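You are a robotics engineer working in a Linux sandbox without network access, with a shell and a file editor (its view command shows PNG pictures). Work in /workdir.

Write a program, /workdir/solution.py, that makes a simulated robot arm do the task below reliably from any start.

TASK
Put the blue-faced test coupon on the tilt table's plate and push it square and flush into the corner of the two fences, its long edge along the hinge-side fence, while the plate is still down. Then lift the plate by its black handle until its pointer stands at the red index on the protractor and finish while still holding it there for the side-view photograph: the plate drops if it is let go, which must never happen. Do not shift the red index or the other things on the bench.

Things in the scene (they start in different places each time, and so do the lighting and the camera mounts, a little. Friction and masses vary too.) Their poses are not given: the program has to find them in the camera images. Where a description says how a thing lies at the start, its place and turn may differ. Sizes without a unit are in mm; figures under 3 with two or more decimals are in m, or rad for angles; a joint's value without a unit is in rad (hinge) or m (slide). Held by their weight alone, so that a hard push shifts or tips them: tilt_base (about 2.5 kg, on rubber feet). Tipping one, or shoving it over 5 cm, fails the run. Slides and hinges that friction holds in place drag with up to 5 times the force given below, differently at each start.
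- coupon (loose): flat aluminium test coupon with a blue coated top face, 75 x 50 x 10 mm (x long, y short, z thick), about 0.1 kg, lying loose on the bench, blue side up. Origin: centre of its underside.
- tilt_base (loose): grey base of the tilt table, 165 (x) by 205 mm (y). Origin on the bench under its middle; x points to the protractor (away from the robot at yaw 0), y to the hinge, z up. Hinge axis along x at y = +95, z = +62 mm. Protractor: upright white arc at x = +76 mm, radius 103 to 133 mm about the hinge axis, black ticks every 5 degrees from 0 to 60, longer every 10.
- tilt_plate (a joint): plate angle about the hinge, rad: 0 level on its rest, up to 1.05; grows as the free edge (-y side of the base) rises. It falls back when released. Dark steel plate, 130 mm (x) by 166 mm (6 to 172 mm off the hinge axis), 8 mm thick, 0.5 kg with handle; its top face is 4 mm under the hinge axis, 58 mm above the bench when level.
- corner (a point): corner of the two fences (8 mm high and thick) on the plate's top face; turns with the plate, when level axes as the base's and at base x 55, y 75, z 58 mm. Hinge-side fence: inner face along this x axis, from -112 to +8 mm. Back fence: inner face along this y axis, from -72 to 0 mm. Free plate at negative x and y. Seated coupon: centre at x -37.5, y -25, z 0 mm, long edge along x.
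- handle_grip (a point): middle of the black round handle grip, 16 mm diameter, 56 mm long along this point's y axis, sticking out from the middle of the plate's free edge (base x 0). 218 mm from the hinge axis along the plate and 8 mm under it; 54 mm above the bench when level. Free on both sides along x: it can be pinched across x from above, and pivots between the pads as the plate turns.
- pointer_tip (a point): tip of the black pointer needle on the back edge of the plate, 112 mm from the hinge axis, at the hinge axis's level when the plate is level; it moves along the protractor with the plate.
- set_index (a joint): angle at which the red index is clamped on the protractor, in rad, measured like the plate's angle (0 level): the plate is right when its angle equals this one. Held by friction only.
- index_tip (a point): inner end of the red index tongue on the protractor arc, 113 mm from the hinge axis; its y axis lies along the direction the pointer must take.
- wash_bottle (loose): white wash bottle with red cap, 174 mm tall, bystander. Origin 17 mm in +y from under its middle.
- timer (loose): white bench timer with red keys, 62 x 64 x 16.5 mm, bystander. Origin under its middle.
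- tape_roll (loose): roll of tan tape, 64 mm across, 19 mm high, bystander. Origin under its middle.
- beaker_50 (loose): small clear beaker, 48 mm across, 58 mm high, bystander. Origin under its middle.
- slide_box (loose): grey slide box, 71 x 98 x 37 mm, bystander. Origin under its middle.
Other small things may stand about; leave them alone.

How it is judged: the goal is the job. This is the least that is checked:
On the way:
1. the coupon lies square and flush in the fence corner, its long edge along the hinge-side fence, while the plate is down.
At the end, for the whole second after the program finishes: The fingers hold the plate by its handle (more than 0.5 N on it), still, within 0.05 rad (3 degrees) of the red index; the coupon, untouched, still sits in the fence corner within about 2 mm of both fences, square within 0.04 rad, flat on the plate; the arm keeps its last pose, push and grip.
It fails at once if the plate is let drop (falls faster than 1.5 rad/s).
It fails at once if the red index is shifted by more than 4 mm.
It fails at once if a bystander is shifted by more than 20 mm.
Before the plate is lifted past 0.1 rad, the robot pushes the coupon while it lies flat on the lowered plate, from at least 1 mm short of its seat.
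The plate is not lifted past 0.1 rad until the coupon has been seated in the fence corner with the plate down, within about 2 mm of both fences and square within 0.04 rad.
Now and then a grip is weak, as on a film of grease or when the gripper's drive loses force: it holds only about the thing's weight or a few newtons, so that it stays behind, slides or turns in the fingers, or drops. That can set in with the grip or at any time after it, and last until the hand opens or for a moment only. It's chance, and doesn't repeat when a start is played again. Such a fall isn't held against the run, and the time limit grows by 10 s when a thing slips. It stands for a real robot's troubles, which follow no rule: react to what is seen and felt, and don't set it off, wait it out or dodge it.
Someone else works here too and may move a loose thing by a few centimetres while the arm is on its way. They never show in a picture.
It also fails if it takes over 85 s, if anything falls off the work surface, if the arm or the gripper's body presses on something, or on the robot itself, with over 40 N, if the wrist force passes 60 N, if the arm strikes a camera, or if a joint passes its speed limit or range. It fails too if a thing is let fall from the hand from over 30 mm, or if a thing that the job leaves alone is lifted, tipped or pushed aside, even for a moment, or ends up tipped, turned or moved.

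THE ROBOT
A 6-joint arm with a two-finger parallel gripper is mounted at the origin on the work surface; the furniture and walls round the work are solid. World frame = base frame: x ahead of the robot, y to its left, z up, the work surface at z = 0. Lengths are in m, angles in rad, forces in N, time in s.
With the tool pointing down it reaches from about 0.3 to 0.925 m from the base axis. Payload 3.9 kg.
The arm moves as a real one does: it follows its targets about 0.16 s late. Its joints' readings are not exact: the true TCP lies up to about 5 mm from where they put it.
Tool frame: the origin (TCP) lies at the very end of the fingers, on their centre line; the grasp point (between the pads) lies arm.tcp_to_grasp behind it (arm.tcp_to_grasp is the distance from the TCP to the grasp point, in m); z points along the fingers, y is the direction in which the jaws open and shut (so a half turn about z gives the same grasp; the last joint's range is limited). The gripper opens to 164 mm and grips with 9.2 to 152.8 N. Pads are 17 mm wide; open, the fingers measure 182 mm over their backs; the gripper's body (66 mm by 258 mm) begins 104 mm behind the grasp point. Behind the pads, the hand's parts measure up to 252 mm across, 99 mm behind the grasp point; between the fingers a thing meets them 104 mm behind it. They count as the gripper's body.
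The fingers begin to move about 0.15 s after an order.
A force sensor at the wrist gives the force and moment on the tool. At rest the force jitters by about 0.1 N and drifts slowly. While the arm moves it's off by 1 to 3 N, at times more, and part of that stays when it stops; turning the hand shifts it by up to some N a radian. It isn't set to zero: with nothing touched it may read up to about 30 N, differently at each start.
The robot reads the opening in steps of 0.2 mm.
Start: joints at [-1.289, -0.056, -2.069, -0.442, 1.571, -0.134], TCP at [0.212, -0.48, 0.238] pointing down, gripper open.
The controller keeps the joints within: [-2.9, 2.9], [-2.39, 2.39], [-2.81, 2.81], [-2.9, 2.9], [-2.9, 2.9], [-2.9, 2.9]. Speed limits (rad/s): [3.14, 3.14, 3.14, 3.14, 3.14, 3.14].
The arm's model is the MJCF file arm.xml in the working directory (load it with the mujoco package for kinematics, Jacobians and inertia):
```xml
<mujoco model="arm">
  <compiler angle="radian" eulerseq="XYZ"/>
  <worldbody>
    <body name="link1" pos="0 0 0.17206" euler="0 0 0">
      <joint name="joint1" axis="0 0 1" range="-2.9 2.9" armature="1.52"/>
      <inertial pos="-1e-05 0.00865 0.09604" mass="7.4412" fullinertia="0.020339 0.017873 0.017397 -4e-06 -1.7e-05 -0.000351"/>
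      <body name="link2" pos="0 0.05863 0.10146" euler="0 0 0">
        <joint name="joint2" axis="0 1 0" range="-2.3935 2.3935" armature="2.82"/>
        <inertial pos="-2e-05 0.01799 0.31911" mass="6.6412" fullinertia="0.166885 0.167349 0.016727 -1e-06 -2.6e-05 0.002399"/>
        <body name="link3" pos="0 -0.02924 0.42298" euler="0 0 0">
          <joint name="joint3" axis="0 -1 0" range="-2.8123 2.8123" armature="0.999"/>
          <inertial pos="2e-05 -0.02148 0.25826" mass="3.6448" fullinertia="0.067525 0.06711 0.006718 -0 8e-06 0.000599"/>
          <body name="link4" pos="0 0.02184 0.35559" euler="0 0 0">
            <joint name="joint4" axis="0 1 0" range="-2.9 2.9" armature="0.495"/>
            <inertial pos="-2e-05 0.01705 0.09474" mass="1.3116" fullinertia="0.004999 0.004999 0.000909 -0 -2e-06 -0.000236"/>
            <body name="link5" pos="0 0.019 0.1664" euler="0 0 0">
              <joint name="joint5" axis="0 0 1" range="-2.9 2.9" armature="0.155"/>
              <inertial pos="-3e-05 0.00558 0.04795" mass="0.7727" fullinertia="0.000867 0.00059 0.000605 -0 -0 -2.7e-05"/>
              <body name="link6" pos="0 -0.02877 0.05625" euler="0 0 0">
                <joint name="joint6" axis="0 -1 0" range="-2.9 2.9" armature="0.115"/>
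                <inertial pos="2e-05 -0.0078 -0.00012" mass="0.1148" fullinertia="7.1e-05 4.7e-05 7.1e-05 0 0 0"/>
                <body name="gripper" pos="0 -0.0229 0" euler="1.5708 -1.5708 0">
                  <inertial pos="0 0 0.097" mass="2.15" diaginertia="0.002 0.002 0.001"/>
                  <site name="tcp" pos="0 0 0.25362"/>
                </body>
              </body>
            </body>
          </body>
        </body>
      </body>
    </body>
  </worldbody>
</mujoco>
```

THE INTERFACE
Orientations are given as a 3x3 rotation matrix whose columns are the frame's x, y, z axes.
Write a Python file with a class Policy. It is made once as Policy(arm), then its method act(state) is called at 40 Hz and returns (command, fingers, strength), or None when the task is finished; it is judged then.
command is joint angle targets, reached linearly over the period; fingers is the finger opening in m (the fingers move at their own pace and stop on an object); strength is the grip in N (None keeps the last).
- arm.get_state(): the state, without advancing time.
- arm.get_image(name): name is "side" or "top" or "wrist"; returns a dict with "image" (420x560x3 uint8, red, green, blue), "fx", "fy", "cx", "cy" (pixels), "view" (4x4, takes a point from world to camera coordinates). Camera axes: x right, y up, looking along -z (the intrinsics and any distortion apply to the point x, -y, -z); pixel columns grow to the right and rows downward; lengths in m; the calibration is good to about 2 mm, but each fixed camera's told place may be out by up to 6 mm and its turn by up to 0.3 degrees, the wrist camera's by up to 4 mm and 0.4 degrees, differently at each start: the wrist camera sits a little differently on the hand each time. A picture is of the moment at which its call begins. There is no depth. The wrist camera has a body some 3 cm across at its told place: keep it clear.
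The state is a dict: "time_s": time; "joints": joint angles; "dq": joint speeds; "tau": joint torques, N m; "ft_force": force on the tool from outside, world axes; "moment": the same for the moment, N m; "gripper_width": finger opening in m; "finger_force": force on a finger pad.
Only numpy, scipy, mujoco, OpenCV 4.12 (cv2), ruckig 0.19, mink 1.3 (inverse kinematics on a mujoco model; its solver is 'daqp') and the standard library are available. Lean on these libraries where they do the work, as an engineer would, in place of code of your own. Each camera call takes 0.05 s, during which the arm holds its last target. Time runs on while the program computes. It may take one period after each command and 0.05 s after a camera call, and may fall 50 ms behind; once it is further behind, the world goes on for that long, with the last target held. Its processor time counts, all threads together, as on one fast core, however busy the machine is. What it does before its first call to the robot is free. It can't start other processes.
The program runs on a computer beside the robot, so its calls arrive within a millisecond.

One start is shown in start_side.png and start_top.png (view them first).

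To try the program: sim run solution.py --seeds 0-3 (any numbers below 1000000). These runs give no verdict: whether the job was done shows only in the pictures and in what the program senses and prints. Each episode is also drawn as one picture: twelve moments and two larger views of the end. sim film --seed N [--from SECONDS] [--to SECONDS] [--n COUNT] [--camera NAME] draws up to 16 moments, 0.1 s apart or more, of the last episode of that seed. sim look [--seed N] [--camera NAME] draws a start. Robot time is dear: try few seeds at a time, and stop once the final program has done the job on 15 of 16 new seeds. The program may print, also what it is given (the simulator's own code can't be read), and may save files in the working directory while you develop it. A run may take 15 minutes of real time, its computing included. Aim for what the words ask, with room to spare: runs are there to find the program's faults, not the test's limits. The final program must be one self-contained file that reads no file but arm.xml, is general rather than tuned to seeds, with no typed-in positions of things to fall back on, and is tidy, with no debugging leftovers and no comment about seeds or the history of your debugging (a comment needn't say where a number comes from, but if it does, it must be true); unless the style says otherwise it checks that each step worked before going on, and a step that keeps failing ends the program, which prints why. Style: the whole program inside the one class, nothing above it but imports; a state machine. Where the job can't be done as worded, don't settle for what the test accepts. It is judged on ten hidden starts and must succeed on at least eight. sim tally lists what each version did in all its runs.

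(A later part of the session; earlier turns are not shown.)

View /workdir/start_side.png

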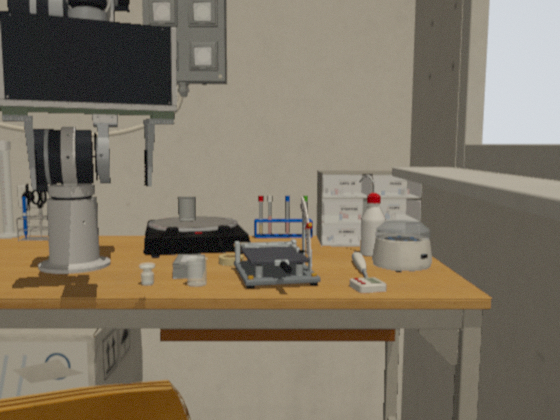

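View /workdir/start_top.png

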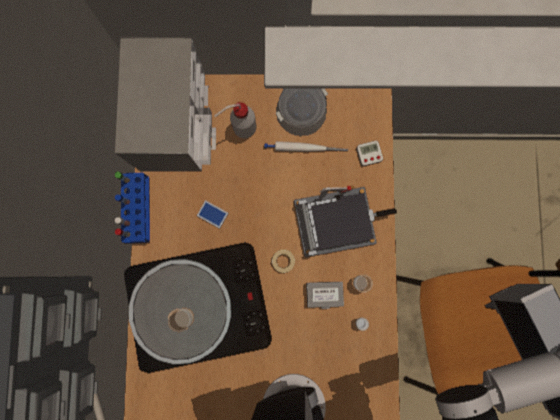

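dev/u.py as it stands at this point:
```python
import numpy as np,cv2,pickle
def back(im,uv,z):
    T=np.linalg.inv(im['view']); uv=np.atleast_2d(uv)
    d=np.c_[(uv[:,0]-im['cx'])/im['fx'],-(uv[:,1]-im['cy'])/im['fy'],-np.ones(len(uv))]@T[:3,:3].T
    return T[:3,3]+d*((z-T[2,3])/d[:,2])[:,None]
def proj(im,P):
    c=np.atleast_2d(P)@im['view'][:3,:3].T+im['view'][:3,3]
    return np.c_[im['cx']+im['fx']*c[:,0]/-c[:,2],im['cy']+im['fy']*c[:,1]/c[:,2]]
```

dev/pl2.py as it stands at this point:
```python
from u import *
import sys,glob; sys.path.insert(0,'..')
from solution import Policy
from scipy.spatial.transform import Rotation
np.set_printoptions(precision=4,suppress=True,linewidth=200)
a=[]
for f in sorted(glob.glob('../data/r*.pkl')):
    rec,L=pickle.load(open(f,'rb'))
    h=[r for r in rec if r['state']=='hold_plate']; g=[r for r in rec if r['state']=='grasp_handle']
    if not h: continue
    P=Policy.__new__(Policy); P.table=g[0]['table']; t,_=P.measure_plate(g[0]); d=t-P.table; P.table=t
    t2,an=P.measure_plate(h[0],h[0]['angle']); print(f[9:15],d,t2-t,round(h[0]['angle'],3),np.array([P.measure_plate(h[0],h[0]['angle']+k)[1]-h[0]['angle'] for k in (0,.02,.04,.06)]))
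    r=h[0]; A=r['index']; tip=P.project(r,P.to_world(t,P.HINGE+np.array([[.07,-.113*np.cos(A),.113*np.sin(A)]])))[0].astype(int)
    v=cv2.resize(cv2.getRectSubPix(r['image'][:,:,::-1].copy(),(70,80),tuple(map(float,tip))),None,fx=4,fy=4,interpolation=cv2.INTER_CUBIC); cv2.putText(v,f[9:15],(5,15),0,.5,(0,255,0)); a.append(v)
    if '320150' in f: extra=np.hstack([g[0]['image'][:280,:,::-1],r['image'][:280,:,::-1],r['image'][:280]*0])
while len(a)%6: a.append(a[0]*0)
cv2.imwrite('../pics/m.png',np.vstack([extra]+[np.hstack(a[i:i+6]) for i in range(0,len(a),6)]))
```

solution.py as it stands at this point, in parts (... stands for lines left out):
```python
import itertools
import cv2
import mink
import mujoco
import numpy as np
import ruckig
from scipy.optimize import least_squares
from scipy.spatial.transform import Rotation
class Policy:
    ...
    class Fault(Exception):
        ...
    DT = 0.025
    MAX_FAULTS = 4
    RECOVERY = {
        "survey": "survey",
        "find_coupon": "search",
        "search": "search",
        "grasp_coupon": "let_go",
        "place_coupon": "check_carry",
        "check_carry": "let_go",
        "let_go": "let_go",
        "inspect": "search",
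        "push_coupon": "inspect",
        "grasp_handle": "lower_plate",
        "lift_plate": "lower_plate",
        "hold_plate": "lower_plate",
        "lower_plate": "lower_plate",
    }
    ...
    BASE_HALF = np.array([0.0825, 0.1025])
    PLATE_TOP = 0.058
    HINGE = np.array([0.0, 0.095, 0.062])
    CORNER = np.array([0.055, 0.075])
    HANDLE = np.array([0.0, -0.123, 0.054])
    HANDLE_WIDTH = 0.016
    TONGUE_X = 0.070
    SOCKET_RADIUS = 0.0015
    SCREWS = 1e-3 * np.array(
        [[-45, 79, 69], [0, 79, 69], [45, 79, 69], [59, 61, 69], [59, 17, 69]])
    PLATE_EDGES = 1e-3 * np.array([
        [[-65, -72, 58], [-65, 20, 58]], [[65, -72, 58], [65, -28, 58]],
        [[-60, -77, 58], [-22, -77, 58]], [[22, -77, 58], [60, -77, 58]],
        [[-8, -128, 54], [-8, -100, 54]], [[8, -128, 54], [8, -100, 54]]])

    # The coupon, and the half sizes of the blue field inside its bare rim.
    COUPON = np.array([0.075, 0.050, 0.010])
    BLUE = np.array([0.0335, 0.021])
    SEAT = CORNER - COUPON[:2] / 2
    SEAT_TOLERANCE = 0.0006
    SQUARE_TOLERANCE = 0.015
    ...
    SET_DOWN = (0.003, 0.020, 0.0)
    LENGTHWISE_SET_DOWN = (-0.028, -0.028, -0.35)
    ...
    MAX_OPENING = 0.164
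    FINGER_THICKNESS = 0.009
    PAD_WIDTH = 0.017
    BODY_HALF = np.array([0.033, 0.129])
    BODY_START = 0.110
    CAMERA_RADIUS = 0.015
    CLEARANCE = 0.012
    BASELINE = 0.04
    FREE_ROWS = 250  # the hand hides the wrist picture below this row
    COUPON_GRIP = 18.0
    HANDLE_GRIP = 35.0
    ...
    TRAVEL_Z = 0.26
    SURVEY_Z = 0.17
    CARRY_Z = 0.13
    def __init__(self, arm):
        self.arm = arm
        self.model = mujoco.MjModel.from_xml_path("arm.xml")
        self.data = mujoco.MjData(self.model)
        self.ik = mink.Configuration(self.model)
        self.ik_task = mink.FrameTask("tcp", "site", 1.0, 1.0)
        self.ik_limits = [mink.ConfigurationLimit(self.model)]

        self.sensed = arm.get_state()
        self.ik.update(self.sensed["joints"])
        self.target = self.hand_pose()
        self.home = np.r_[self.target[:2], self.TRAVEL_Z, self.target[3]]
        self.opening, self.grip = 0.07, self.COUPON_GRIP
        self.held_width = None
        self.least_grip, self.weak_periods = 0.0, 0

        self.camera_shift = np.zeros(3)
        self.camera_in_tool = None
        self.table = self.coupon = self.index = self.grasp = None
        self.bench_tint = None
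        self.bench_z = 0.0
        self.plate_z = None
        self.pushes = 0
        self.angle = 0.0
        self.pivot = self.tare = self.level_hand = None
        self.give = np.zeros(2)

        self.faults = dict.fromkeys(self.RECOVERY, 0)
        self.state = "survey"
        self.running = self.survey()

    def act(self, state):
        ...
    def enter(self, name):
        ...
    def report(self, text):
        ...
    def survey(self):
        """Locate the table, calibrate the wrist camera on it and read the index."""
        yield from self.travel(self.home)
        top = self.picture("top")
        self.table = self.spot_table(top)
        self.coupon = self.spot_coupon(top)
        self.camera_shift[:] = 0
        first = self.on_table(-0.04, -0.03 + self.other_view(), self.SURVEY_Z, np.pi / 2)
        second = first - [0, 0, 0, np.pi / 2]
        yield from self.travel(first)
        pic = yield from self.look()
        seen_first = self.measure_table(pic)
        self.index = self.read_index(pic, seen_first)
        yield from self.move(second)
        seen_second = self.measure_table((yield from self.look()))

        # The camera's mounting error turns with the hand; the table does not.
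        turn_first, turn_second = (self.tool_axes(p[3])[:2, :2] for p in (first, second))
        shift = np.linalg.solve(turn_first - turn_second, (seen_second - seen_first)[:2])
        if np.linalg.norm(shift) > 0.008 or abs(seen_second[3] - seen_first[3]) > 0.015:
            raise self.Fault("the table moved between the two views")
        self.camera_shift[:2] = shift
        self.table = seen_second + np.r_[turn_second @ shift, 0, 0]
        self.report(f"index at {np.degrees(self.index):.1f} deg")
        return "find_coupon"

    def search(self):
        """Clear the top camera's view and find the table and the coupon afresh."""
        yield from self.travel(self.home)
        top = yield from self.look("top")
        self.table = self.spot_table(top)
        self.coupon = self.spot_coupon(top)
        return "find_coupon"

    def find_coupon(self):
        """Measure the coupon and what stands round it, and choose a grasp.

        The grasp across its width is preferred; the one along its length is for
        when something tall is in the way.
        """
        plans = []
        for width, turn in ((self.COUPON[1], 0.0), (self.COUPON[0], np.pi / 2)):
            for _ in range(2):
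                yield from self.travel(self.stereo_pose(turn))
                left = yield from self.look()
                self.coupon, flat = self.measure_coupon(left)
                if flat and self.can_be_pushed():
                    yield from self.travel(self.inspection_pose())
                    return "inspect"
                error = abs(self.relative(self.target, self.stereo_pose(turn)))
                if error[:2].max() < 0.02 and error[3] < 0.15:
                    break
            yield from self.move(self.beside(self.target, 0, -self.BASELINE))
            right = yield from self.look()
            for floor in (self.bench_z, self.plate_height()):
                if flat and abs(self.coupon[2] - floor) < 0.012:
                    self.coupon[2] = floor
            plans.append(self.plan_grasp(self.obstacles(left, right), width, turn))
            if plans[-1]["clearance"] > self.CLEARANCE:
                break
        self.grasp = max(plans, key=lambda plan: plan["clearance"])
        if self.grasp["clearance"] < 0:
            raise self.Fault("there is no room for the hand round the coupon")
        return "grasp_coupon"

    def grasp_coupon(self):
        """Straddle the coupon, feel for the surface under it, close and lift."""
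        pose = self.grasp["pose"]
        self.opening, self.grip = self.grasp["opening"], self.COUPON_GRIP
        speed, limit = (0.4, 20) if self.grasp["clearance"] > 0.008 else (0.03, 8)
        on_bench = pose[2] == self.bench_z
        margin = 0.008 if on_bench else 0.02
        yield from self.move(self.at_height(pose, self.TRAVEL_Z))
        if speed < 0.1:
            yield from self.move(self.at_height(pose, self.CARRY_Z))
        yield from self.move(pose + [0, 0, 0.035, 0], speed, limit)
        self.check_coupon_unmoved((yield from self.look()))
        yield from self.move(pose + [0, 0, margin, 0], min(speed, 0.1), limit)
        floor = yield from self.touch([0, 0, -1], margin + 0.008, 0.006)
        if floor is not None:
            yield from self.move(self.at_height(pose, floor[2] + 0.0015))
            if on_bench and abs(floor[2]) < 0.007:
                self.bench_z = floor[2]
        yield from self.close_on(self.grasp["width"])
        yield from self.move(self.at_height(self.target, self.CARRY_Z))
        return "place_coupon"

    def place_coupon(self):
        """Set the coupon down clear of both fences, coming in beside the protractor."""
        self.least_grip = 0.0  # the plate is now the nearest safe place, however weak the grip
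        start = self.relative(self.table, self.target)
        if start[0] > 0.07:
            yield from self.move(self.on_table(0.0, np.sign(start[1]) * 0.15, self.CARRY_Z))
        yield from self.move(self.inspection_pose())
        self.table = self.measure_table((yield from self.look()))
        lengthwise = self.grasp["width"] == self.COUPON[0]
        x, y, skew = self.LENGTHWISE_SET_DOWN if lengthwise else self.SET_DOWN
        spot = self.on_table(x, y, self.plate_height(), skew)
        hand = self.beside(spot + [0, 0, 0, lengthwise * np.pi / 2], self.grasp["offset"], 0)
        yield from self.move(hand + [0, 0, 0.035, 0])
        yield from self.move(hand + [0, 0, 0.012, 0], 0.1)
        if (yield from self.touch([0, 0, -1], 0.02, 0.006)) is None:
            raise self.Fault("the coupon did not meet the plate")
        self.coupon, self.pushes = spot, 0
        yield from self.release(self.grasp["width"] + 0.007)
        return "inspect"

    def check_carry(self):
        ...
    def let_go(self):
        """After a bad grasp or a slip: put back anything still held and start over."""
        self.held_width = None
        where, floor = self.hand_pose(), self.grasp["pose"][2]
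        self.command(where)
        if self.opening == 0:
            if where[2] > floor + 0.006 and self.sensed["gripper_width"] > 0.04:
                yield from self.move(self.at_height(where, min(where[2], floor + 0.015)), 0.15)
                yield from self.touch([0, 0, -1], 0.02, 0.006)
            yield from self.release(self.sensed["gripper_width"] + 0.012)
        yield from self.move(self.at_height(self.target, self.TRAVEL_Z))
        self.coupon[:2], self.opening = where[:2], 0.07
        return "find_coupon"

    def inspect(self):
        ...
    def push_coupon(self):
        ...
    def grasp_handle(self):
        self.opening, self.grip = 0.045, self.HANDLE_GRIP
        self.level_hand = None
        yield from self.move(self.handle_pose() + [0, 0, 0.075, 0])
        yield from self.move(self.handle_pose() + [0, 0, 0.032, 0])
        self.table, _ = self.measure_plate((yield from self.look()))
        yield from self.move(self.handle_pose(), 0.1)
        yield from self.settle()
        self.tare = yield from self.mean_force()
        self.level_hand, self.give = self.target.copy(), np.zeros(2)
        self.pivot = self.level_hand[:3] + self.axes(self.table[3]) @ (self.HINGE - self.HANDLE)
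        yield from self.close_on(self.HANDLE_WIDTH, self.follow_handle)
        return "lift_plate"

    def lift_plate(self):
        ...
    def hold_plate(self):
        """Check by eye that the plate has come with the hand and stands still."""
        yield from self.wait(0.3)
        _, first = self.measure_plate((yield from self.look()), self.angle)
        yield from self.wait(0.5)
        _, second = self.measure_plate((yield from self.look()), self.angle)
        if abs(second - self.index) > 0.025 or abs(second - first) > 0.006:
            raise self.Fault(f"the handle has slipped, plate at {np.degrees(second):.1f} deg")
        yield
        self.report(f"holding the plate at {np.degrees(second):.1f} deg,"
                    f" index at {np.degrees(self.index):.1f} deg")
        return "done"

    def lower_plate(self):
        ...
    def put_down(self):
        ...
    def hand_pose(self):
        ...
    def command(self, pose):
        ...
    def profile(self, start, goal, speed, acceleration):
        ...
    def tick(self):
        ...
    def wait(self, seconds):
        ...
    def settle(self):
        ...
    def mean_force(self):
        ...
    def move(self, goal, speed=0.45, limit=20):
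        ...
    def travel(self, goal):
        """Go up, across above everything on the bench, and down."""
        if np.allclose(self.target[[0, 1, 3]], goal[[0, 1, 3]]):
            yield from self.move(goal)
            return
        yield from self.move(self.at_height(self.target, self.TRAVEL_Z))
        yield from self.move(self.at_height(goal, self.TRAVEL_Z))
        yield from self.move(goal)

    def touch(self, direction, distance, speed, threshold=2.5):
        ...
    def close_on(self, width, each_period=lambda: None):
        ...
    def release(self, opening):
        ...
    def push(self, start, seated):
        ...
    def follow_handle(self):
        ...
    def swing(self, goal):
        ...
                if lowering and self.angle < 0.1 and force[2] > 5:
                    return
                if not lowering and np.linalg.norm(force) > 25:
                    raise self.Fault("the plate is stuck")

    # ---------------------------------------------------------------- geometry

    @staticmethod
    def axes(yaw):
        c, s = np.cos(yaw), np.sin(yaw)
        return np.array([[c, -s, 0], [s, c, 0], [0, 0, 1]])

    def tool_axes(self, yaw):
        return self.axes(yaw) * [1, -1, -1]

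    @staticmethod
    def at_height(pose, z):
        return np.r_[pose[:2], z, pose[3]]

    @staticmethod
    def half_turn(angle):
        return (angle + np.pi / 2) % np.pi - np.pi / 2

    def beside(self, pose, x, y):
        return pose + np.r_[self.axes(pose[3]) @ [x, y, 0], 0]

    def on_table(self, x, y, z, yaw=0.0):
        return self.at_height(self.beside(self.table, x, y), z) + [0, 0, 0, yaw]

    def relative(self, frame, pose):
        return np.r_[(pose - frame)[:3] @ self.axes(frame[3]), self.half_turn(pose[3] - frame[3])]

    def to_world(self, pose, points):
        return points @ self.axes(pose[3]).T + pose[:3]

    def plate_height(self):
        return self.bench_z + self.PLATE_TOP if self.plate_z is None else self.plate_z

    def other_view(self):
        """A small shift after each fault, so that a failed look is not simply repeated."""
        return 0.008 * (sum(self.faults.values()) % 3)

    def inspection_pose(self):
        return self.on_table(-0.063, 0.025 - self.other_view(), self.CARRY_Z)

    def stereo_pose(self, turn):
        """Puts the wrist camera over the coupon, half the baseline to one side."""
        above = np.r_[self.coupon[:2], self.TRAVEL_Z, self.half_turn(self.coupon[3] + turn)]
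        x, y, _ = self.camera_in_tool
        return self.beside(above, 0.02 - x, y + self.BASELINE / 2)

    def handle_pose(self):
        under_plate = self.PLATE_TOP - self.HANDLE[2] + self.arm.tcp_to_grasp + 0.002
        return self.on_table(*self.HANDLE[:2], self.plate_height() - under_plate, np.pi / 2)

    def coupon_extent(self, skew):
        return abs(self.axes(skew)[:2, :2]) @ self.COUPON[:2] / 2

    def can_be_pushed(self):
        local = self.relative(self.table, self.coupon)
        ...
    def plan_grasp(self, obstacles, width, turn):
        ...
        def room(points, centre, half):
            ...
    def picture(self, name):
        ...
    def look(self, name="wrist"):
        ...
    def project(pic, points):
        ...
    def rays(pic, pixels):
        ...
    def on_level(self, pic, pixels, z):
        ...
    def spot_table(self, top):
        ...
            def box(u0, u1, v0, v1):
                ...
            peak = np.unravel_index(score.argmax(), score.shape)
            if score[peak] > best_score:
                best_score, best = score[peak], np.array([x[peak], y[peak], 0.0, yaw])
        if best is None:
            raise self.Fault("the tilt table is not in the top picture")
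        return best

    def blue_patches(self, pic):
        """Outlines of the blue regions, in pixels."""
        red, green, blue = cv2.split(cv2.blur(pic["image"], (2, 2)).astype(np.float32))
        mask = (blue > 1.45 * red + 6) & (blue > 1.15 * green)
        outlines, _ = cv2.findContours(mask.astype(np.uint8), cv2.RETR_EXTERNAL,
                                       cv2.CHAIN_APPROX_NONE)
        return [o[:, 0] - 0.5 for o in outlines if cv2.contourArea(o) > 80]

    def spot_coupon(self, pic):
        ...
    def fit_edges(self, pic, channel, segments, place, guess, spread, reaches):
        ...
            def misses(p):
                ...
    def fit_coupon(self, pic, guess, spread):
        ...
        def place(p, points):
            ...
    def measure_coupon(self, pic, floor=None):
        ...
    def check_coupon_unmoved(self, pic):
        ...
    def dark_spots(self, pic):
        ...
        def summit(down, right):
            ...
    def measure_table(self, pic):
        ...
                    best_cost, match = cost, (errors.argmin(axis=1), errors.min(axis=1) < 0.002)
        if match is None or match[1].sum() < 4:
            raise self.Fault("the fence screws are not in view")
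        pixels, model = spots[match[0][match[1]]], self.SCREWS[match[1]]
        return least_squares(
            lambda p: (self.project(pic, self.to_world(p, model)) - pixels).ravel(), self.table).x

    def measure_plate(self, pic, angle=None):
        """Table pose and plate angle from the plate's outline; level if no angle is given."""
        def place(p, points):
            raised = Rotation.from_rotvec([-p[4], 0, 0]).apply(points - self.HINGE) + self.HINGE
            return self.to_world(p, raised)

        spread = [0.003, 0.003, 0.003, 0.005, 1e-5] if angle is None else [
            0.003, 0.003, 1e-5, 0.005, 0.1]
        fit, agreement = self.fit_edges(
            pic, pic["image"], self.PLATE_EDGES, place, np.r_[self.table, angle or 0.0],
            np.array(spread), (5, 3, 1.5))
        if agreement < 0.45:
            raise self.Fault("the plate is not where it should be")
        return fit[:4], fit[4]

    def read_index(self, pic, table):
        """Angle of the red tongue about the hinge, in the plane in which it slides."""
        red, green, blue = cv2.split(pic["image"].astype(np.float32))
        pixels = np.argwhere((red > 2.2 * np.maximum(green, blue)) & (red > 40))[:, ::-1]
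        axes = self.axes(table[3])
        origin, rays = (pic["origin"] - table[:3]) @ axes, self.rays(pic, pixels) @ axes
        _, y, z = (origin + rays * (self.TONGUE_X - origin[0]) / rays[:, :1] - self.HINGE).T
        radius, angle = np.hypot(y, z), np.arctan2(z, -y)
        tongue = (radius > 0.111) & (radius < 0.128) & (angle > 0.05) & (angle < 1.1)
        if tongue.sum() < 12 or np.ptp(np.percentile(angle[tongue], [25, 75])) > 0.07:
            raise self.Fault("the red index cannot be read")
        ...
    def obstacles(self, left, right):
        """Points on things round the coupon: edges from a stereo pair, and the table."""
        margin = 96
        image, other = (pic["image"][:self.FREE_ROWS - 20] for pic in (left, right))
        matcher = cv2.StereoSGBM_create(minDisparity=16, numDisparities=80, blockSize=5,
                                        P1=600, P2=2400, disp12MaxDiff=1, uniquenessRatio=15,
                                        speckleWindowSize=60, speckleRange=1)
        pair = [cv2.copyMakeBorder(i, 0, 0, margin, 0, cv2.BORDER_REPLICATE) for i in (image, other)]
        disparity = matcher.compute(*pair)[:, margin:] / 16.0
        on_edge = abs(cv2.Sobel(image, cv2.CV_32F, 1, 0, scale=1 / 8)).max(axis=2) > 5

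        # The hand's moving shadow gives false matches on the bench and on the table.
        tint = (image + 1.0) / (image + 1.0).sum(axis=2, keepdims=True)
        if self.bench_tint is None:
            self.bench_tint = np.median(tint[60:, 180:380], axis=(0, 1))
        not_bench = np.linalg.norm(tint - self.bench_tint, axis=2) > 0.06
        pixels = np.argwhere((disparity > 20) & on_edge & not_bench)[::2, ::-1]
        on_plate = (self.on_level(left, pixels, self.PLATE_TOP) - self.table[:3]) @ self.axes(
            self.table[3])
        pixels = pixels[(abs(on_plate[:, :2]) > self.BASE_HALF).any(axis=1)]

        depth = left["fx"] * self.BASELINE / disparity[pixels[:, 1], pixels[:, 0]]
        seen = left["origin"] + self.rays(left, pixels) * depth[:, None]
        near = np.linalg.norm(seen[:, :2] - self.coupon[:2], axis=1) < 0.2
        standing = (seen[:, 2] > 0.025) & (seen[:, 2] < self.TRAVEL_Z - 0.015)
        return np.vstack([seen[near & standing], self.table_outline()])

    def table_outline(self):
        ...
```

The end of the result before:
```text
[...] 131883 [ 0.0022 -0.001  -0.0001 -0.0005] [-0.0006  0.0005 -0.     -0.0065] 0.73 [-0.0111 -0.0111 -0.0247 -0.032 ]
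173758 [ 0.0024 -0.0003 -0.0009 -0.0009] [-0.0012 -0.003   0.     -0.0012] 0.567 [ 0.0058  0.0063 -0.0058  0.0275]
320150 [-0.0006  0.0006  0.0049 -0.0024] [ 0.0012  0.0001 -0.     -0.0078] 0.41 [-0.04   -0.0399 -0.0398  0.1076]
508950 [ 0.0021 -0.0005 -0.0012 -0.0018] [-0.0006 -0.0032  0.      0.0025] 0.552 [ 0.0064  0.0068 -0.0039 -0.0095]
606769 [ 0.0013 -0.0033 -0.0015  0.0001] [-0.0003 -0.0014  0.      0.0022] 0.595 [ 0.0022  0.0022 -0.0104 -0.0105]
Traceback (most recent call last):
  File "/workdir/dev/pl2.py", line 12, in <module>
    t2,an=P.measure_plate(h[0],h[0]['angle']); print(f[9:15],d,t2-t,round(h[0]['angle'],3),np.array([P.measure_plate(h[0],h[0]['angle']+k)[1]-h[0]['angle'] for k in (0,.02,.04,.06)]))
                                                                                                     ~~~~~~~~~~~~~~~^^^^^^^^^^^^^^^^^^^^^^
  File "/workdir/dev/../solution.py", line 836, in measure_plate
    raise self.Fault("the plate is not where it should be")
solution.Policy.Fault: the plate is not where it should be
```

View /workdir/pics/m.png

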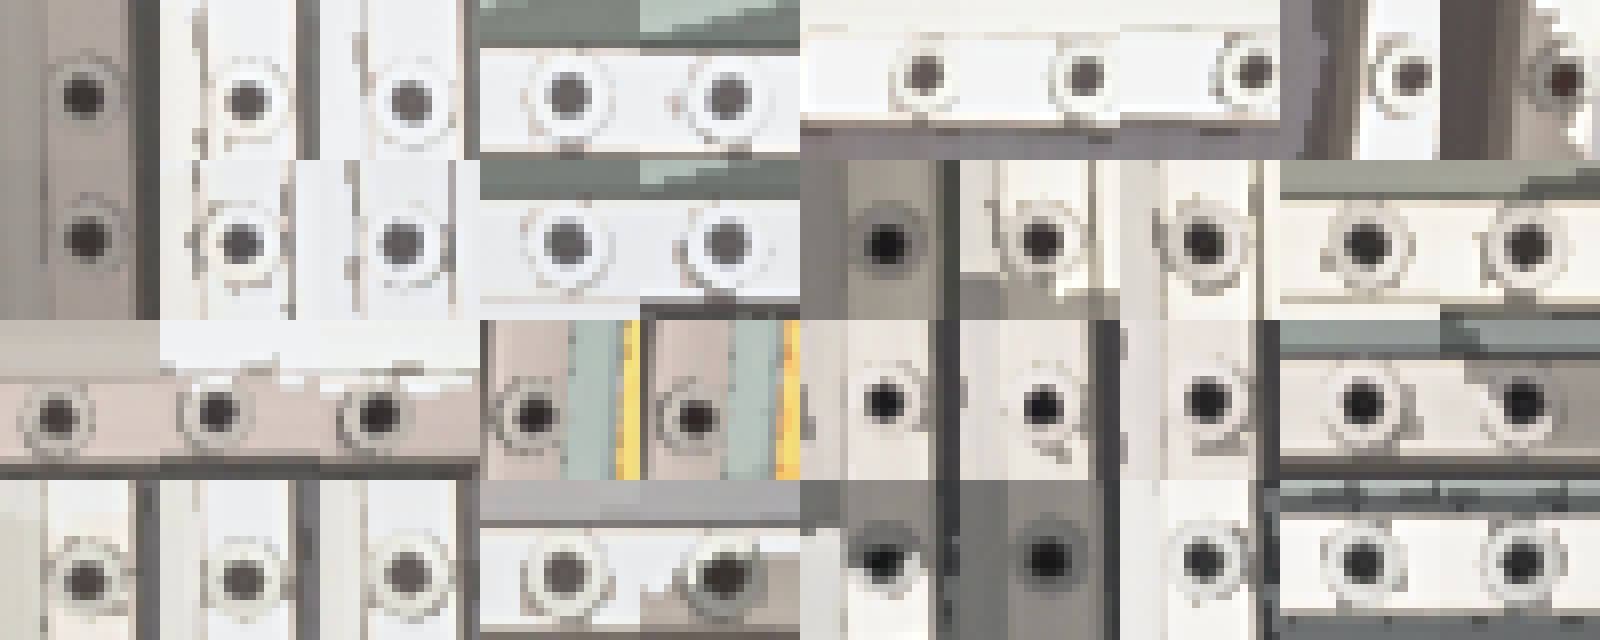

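```bash
cd /workdir; cat > dev/ed3.py <<'E'
exec(open('dev/ed.py').read())
sub('travel','''
    def cross(self, goal):
        """Move that does its turning where the hand's body cannot sweep the wall."""
        limit = self.wall_y - np.linalg.norm(self.BODY_HALF) - self.CLEARANCE
        if abs(goal[3] - self.target[3]) > 0.05:
            for pose in (self.target, goal):
                if pose[1] > limit:
                    yield from self.move(np.r_[pose[0], limit, pose[2:]])
        yield from self.move(goal)

    def travel(self, goal):
        """Go up, across above everything on the bench, and down."""
        if not np.allclose(self.target[[0, 1, 3]], goal[[0, 1, 3]]):
            yield from self.move(self.at_height(self.target, self.TRAVEL_Z))
            yield from self.cross(self.at_height(goal, self.TRAVEL_Z))
        yield from self.move(goal)
''')
sub('stereo_pose','''
    def stereo_pose(self, turn):
        """Puts the wrist camera over the coupon, half the baseline to one side."""
        above = np.r_[self.coupon[:2], self.TRAVEL_Z, self.half_turn(self.coupon[3] + turn)]
        x, y, _ = self.camera_in_tool
        pose = self.beside(above, 0.02 - x, y + self.BASELINE / 2)
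        reach = max(abs(self.axes(pose[3])[1, :2]) @ self.BODY_HALF, x + self.CAMERA_RADIUS)
        pose[1] = min(pose[1], self.wall_y - reach - 1.5 * self.CLEARANCE)
        return pose
''')
rep('''        yield from self.move(self.at_height(pose, self.TRAVEL_Z))
        if speed''','''        yield from self.cross(self.at_height(pose, self.TRAVEL_Z))
        if speed''')
rep('''            yield from self.move(self.on_table(0.0, np.sign(start[1]) * 0.15, self.CARRY_Z))
        yield from self.move(self.inspection_pose())''','''            yield from self.cross(self.on_table(0.0, np.sign(start[1]) * 0.15, self.CARRY_Z))
        yield from self.cross(self.inspection_pose())''')
rep('''        self.camera_shift[:] = 0
''','''        self.wall_y = self.spot_wall(top)
        self.camera_shift[:] = 0
''')
rep("self.table = self.coupon = self.index = self.grasp = None","self.table = self.coupon = self.index = self.wall_y = self.grasp = None")
rep('''        yield from self.travel(self.home)
        top = self.picture("top")''','''        yield from self.move(self.at_height(self.target, self.TRAVEL_Z))
        yield from self.move(self.home)
        top = self.picture("top")''')
rep('''    def blue_patches(self, pic):''','''    @staticmethod
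    def tint(image):
        """Colour without brightness, so that shadows hardly show."""
        return (image + 1.0) / (image + 1.0).sum(axis=2, keepdims=True)

    def spot_wall(self, top):
        """The y of the bench's left edge, along which a wall runs."""
        tint = self.tint(cv2.blur(top["image"], (3, 3)))
        turns = np.linspace(0, 2 * np.pi, 60)
        ring = self.coupon[:3] + 0.06 * np.c_[np.cos(turns), np.sin(turns), 0 * turns]
        columns, rows = self.project(top, ring).round().astype(int).T
        bench = np.linalg.norm(tint - np.median(tint[rows, columns], axis=0), axis=2) < 0.05
        bench = cv2.morphologyEx(bench.astype(np.uint8), cv2.MORPH_OPEN, np.ones((5, 5)))
        x, y, _ = self.on_level(top, np.argwhere(bench)[:, ::-1], 0.0).T
        strips = np.floor(x / 0.01)
        return np.percentile([y[strips == k].max() for k in np.unique(strips[(x > 0) & (x < 0.7)])],
                             85)

    def blue_patches(self, pic):''')
rep("        tint = (image + 1.0) / (image + 1.0).sum(axis=2, keepdims=True)\n","        tint = self.tint(image)\n")
rep('''        return np.vstack([seen[near & standing], self.table_outline()])''','''        wall = np.linspace([-0.2, 0, 0], [0.2, 0, 0], 200) + [self.coupon[0], self.wall_y, 1.0]
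        return np.vstack([seen[near & standing], self.table_outline(), wall])''')
rep('''edges from a stereo pair, and the table."""''','''edges from a stereo pair, table and wall."""''')
sub('measure_plate','''
    def measure_plate(self, pic, angle=None):
        """Table pose and plate angle from the plate's outline; level if no angle is given."""
        def place(p, points):
            raised = Rotation.from_rotvec([-p[4], 0, 0]).apply(points - self.HINGE) + self.HINGE
            return self.to_world(p, raised)

        if angle is None:
            # The far side is left out: seen from here it is easily taken for the base's edge.
            edges = np.vstack([self.PLATE_SIDES[:1], self.FREE_EDGE_AND_HANDLE])
            starts, spread = [0.0], [0.003, 0.003, 1e-5, 0.002, 1e-5]
        else:
            edges = self.PLATE_SIDES
            starts, spread = [angle, angle - 0.04], [0.002, 1e-5, 1e-5, 0.003, 0.1]
        fits = [self.fit_edges(pic, pic["image"], edges, place, np.r_[self.table, start],
                               np.array(spread), (5, 3, 1.5)) for start in starts]
        fit, agreement = max(fits, key=lambda result: result[1])
        if agreement < 0.5:
            raise self.Fault("the plate is not where it should be")
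        return fit[:4], fit[4]
''')
rep('''    PLATE_EDGES = 1e-3 * np.array([
        [[-65, -72, 58], [-65, 20, 58]], [[65, -72, 58], [65, -28, 58]],
''','''    PLATE_SIDES = 1e-3 * np.array([
        [[-65, -74, 58], [-65, 10, 58]], [[65, -74, 58], [65, -20, 58]]])
    FREE_EDGE_AND_HANDLE = 1e-3 * np.array([
''')
open('solution.py','w').write(s)
E
python dev/ed3.py; wc -l solution.py; cd dev; python - <<'E'
s=open('pl2.py').read()
s=s.replace("P.table=g[0]['table'];","P.table=g[0]['table']; P.table=P.measure_table([r for r in rec if r['state']=='inspect' and r['t']<g[0]['t']][-1]); ag=[]; P.fit_edges=lambda *a:(lambda r:(ag.append(round(float(r[1]),2)),r)[1])(Policy.fit_edges(P,*a));").replace("(0,.02,.04,.06)]))","(0,.02,.04,.06)]),ag[:3])")
open('pl2.py','w').write(s)
E
python pl2.py; python - <<'E'
from u import *
import sys,glob; sys.path.insert(0,'..')
from solution import Policy
for f in sorted(glob.glob('../data/r*.pkl')):
    rec,L=pickle.load(open(f,'rb')); P=Policy.__new__(Policy); P.coupon=P.spot_coupon(rec[0]); print(f[9:15],round(P.spot_wall(rec[0]),4),(rec[1]['table']-rec[3]['table']).round(4))
E
```

View /workdir/pics/m.png

```text
926 solution.py
046302 [ 0.0018 -0.0009 -0.     -0.0034] [-0.0003  0.      0.     -0.0054] 0.718 [-0.011  -0.0109 -0.011  -0.0107] [1.0, 0.88, 0.88]
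131883 [ 0.0022 -0.001   0.     -0.    ] [-0.0005  0.      0.     -0.0142] 0.73 [-0.0059 -0.0058 -0.0059 -0.0059] [0.93, 0.9, 0.88]
173758 [ 0.0026 -0.0003 -0.     -0.0023] [-0.0003  0.      0.     -0.0055] 0.567 [-0.0087 -0.0088 -0.0087 -0.0086] [0.98, 0.88, 0.88]
320150 [-0.0014  0.      0.     -0.0043] [ 0.0021  0.      0.     -0.006 ] 0.41 [-0.0084 -0.0083 -0.0084  0.0838] [0.58, 0.88, 0.87]
508950 [ 0.0023 -0.0004 -0.     -0.003 ] [-0.     -0.     -0.     -0.0004] 0.552 [-0.0121 -0.0121 -0.0121 -0.0121] [0.99, 0.99, 0.99]
606769 [ 0.0016 -0.0032 -0.     -0.0028] [-0.0001  0.      0.      0.0016] 0.595 [-0.0104 -0.0104 -0.0105 -0.0104] [0.79, 0.88, 0.88]
636184 [ 0.0019 -0.0011 -0.     -0.0023] [-0.0004  0.      0.     -0.0096] 0.736 [-0.0119 -0.0118 -0.0119 -0.012 ] [1.0, 0.9, 0.87]
639716 [ 0.0028 -0.0004 -0.     -0.001 ] [-0.0004 -0.     -0.     -0.0058] 0.493 [-0.0108 -0.0109 -0.0108 -0.0109] [0.95, 0.81, 0.81]
648502 [ 0.0019 -0.0017 -0.     -0.0024] [0.0001 0.     0.     0.0003] 0.413 [-0.0119 -0.0119 -0.0119 -0.0119] [0.74, 0.85, 0.84]
743246 [ 0.0016  0.0006  0.     -0.0008] [ 0.     -0.     -0.     -0.0065] 0.665 [-0.015  -0.0149 -0.0148 -0.0149] [0.89, 0.94, 0.94]
751784 [ 0.0021 -0.0001 -0.     -0.0028] [ 0.0001  0.      0.     -0.    ] 0.442 [-0.0134 -0.0133 -0.0134 -0.0133] [0.84, 0.91, 0.91]
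926635 [ 0.002   0.0004 -0.     -0.0025] [ 0.     -0.     -0.     -0.0014] 0.648 [-0.0115 -0.0115 -0.0115 -0.0115] [0.97, 0.99, 0.99]
046302 0.4621 [-0.0095 -0.0001  0.0003 -0.034 ]
131883 0.4584 [-0.0095 -0.0009 -0.0009 -0.0042]
173758 0.464 [-0.0042  0.0026 -0.0052 -0.0098]
320150 0.4626 [ 0.0027 -0.     -0.0026  0.021 ]
508950 0.462 [-0.0056  0.0008 -0.0005 -0.0169]
606769 0.4607 [-0.0025 -0.0014 -0.004   0.0011]
636184 0.4671 [-0.0009  0.0028 -0.0035  0.0148]
639716 0.4634 [ 0.0016  0.0007 -0.0018  0.0175]
648502 0.4598 [-0.0036 -0.0019 -0.0008 -0.0206]
743246 0.4686 [-0.0099  0.0081 -0.0016  0.0051]
751784 0.4549 [-0.01   -0.0023 -0.003   0.0237]
926635 0.449 [-0.006  -0.0069 -0.0038 -0.002 ]
```

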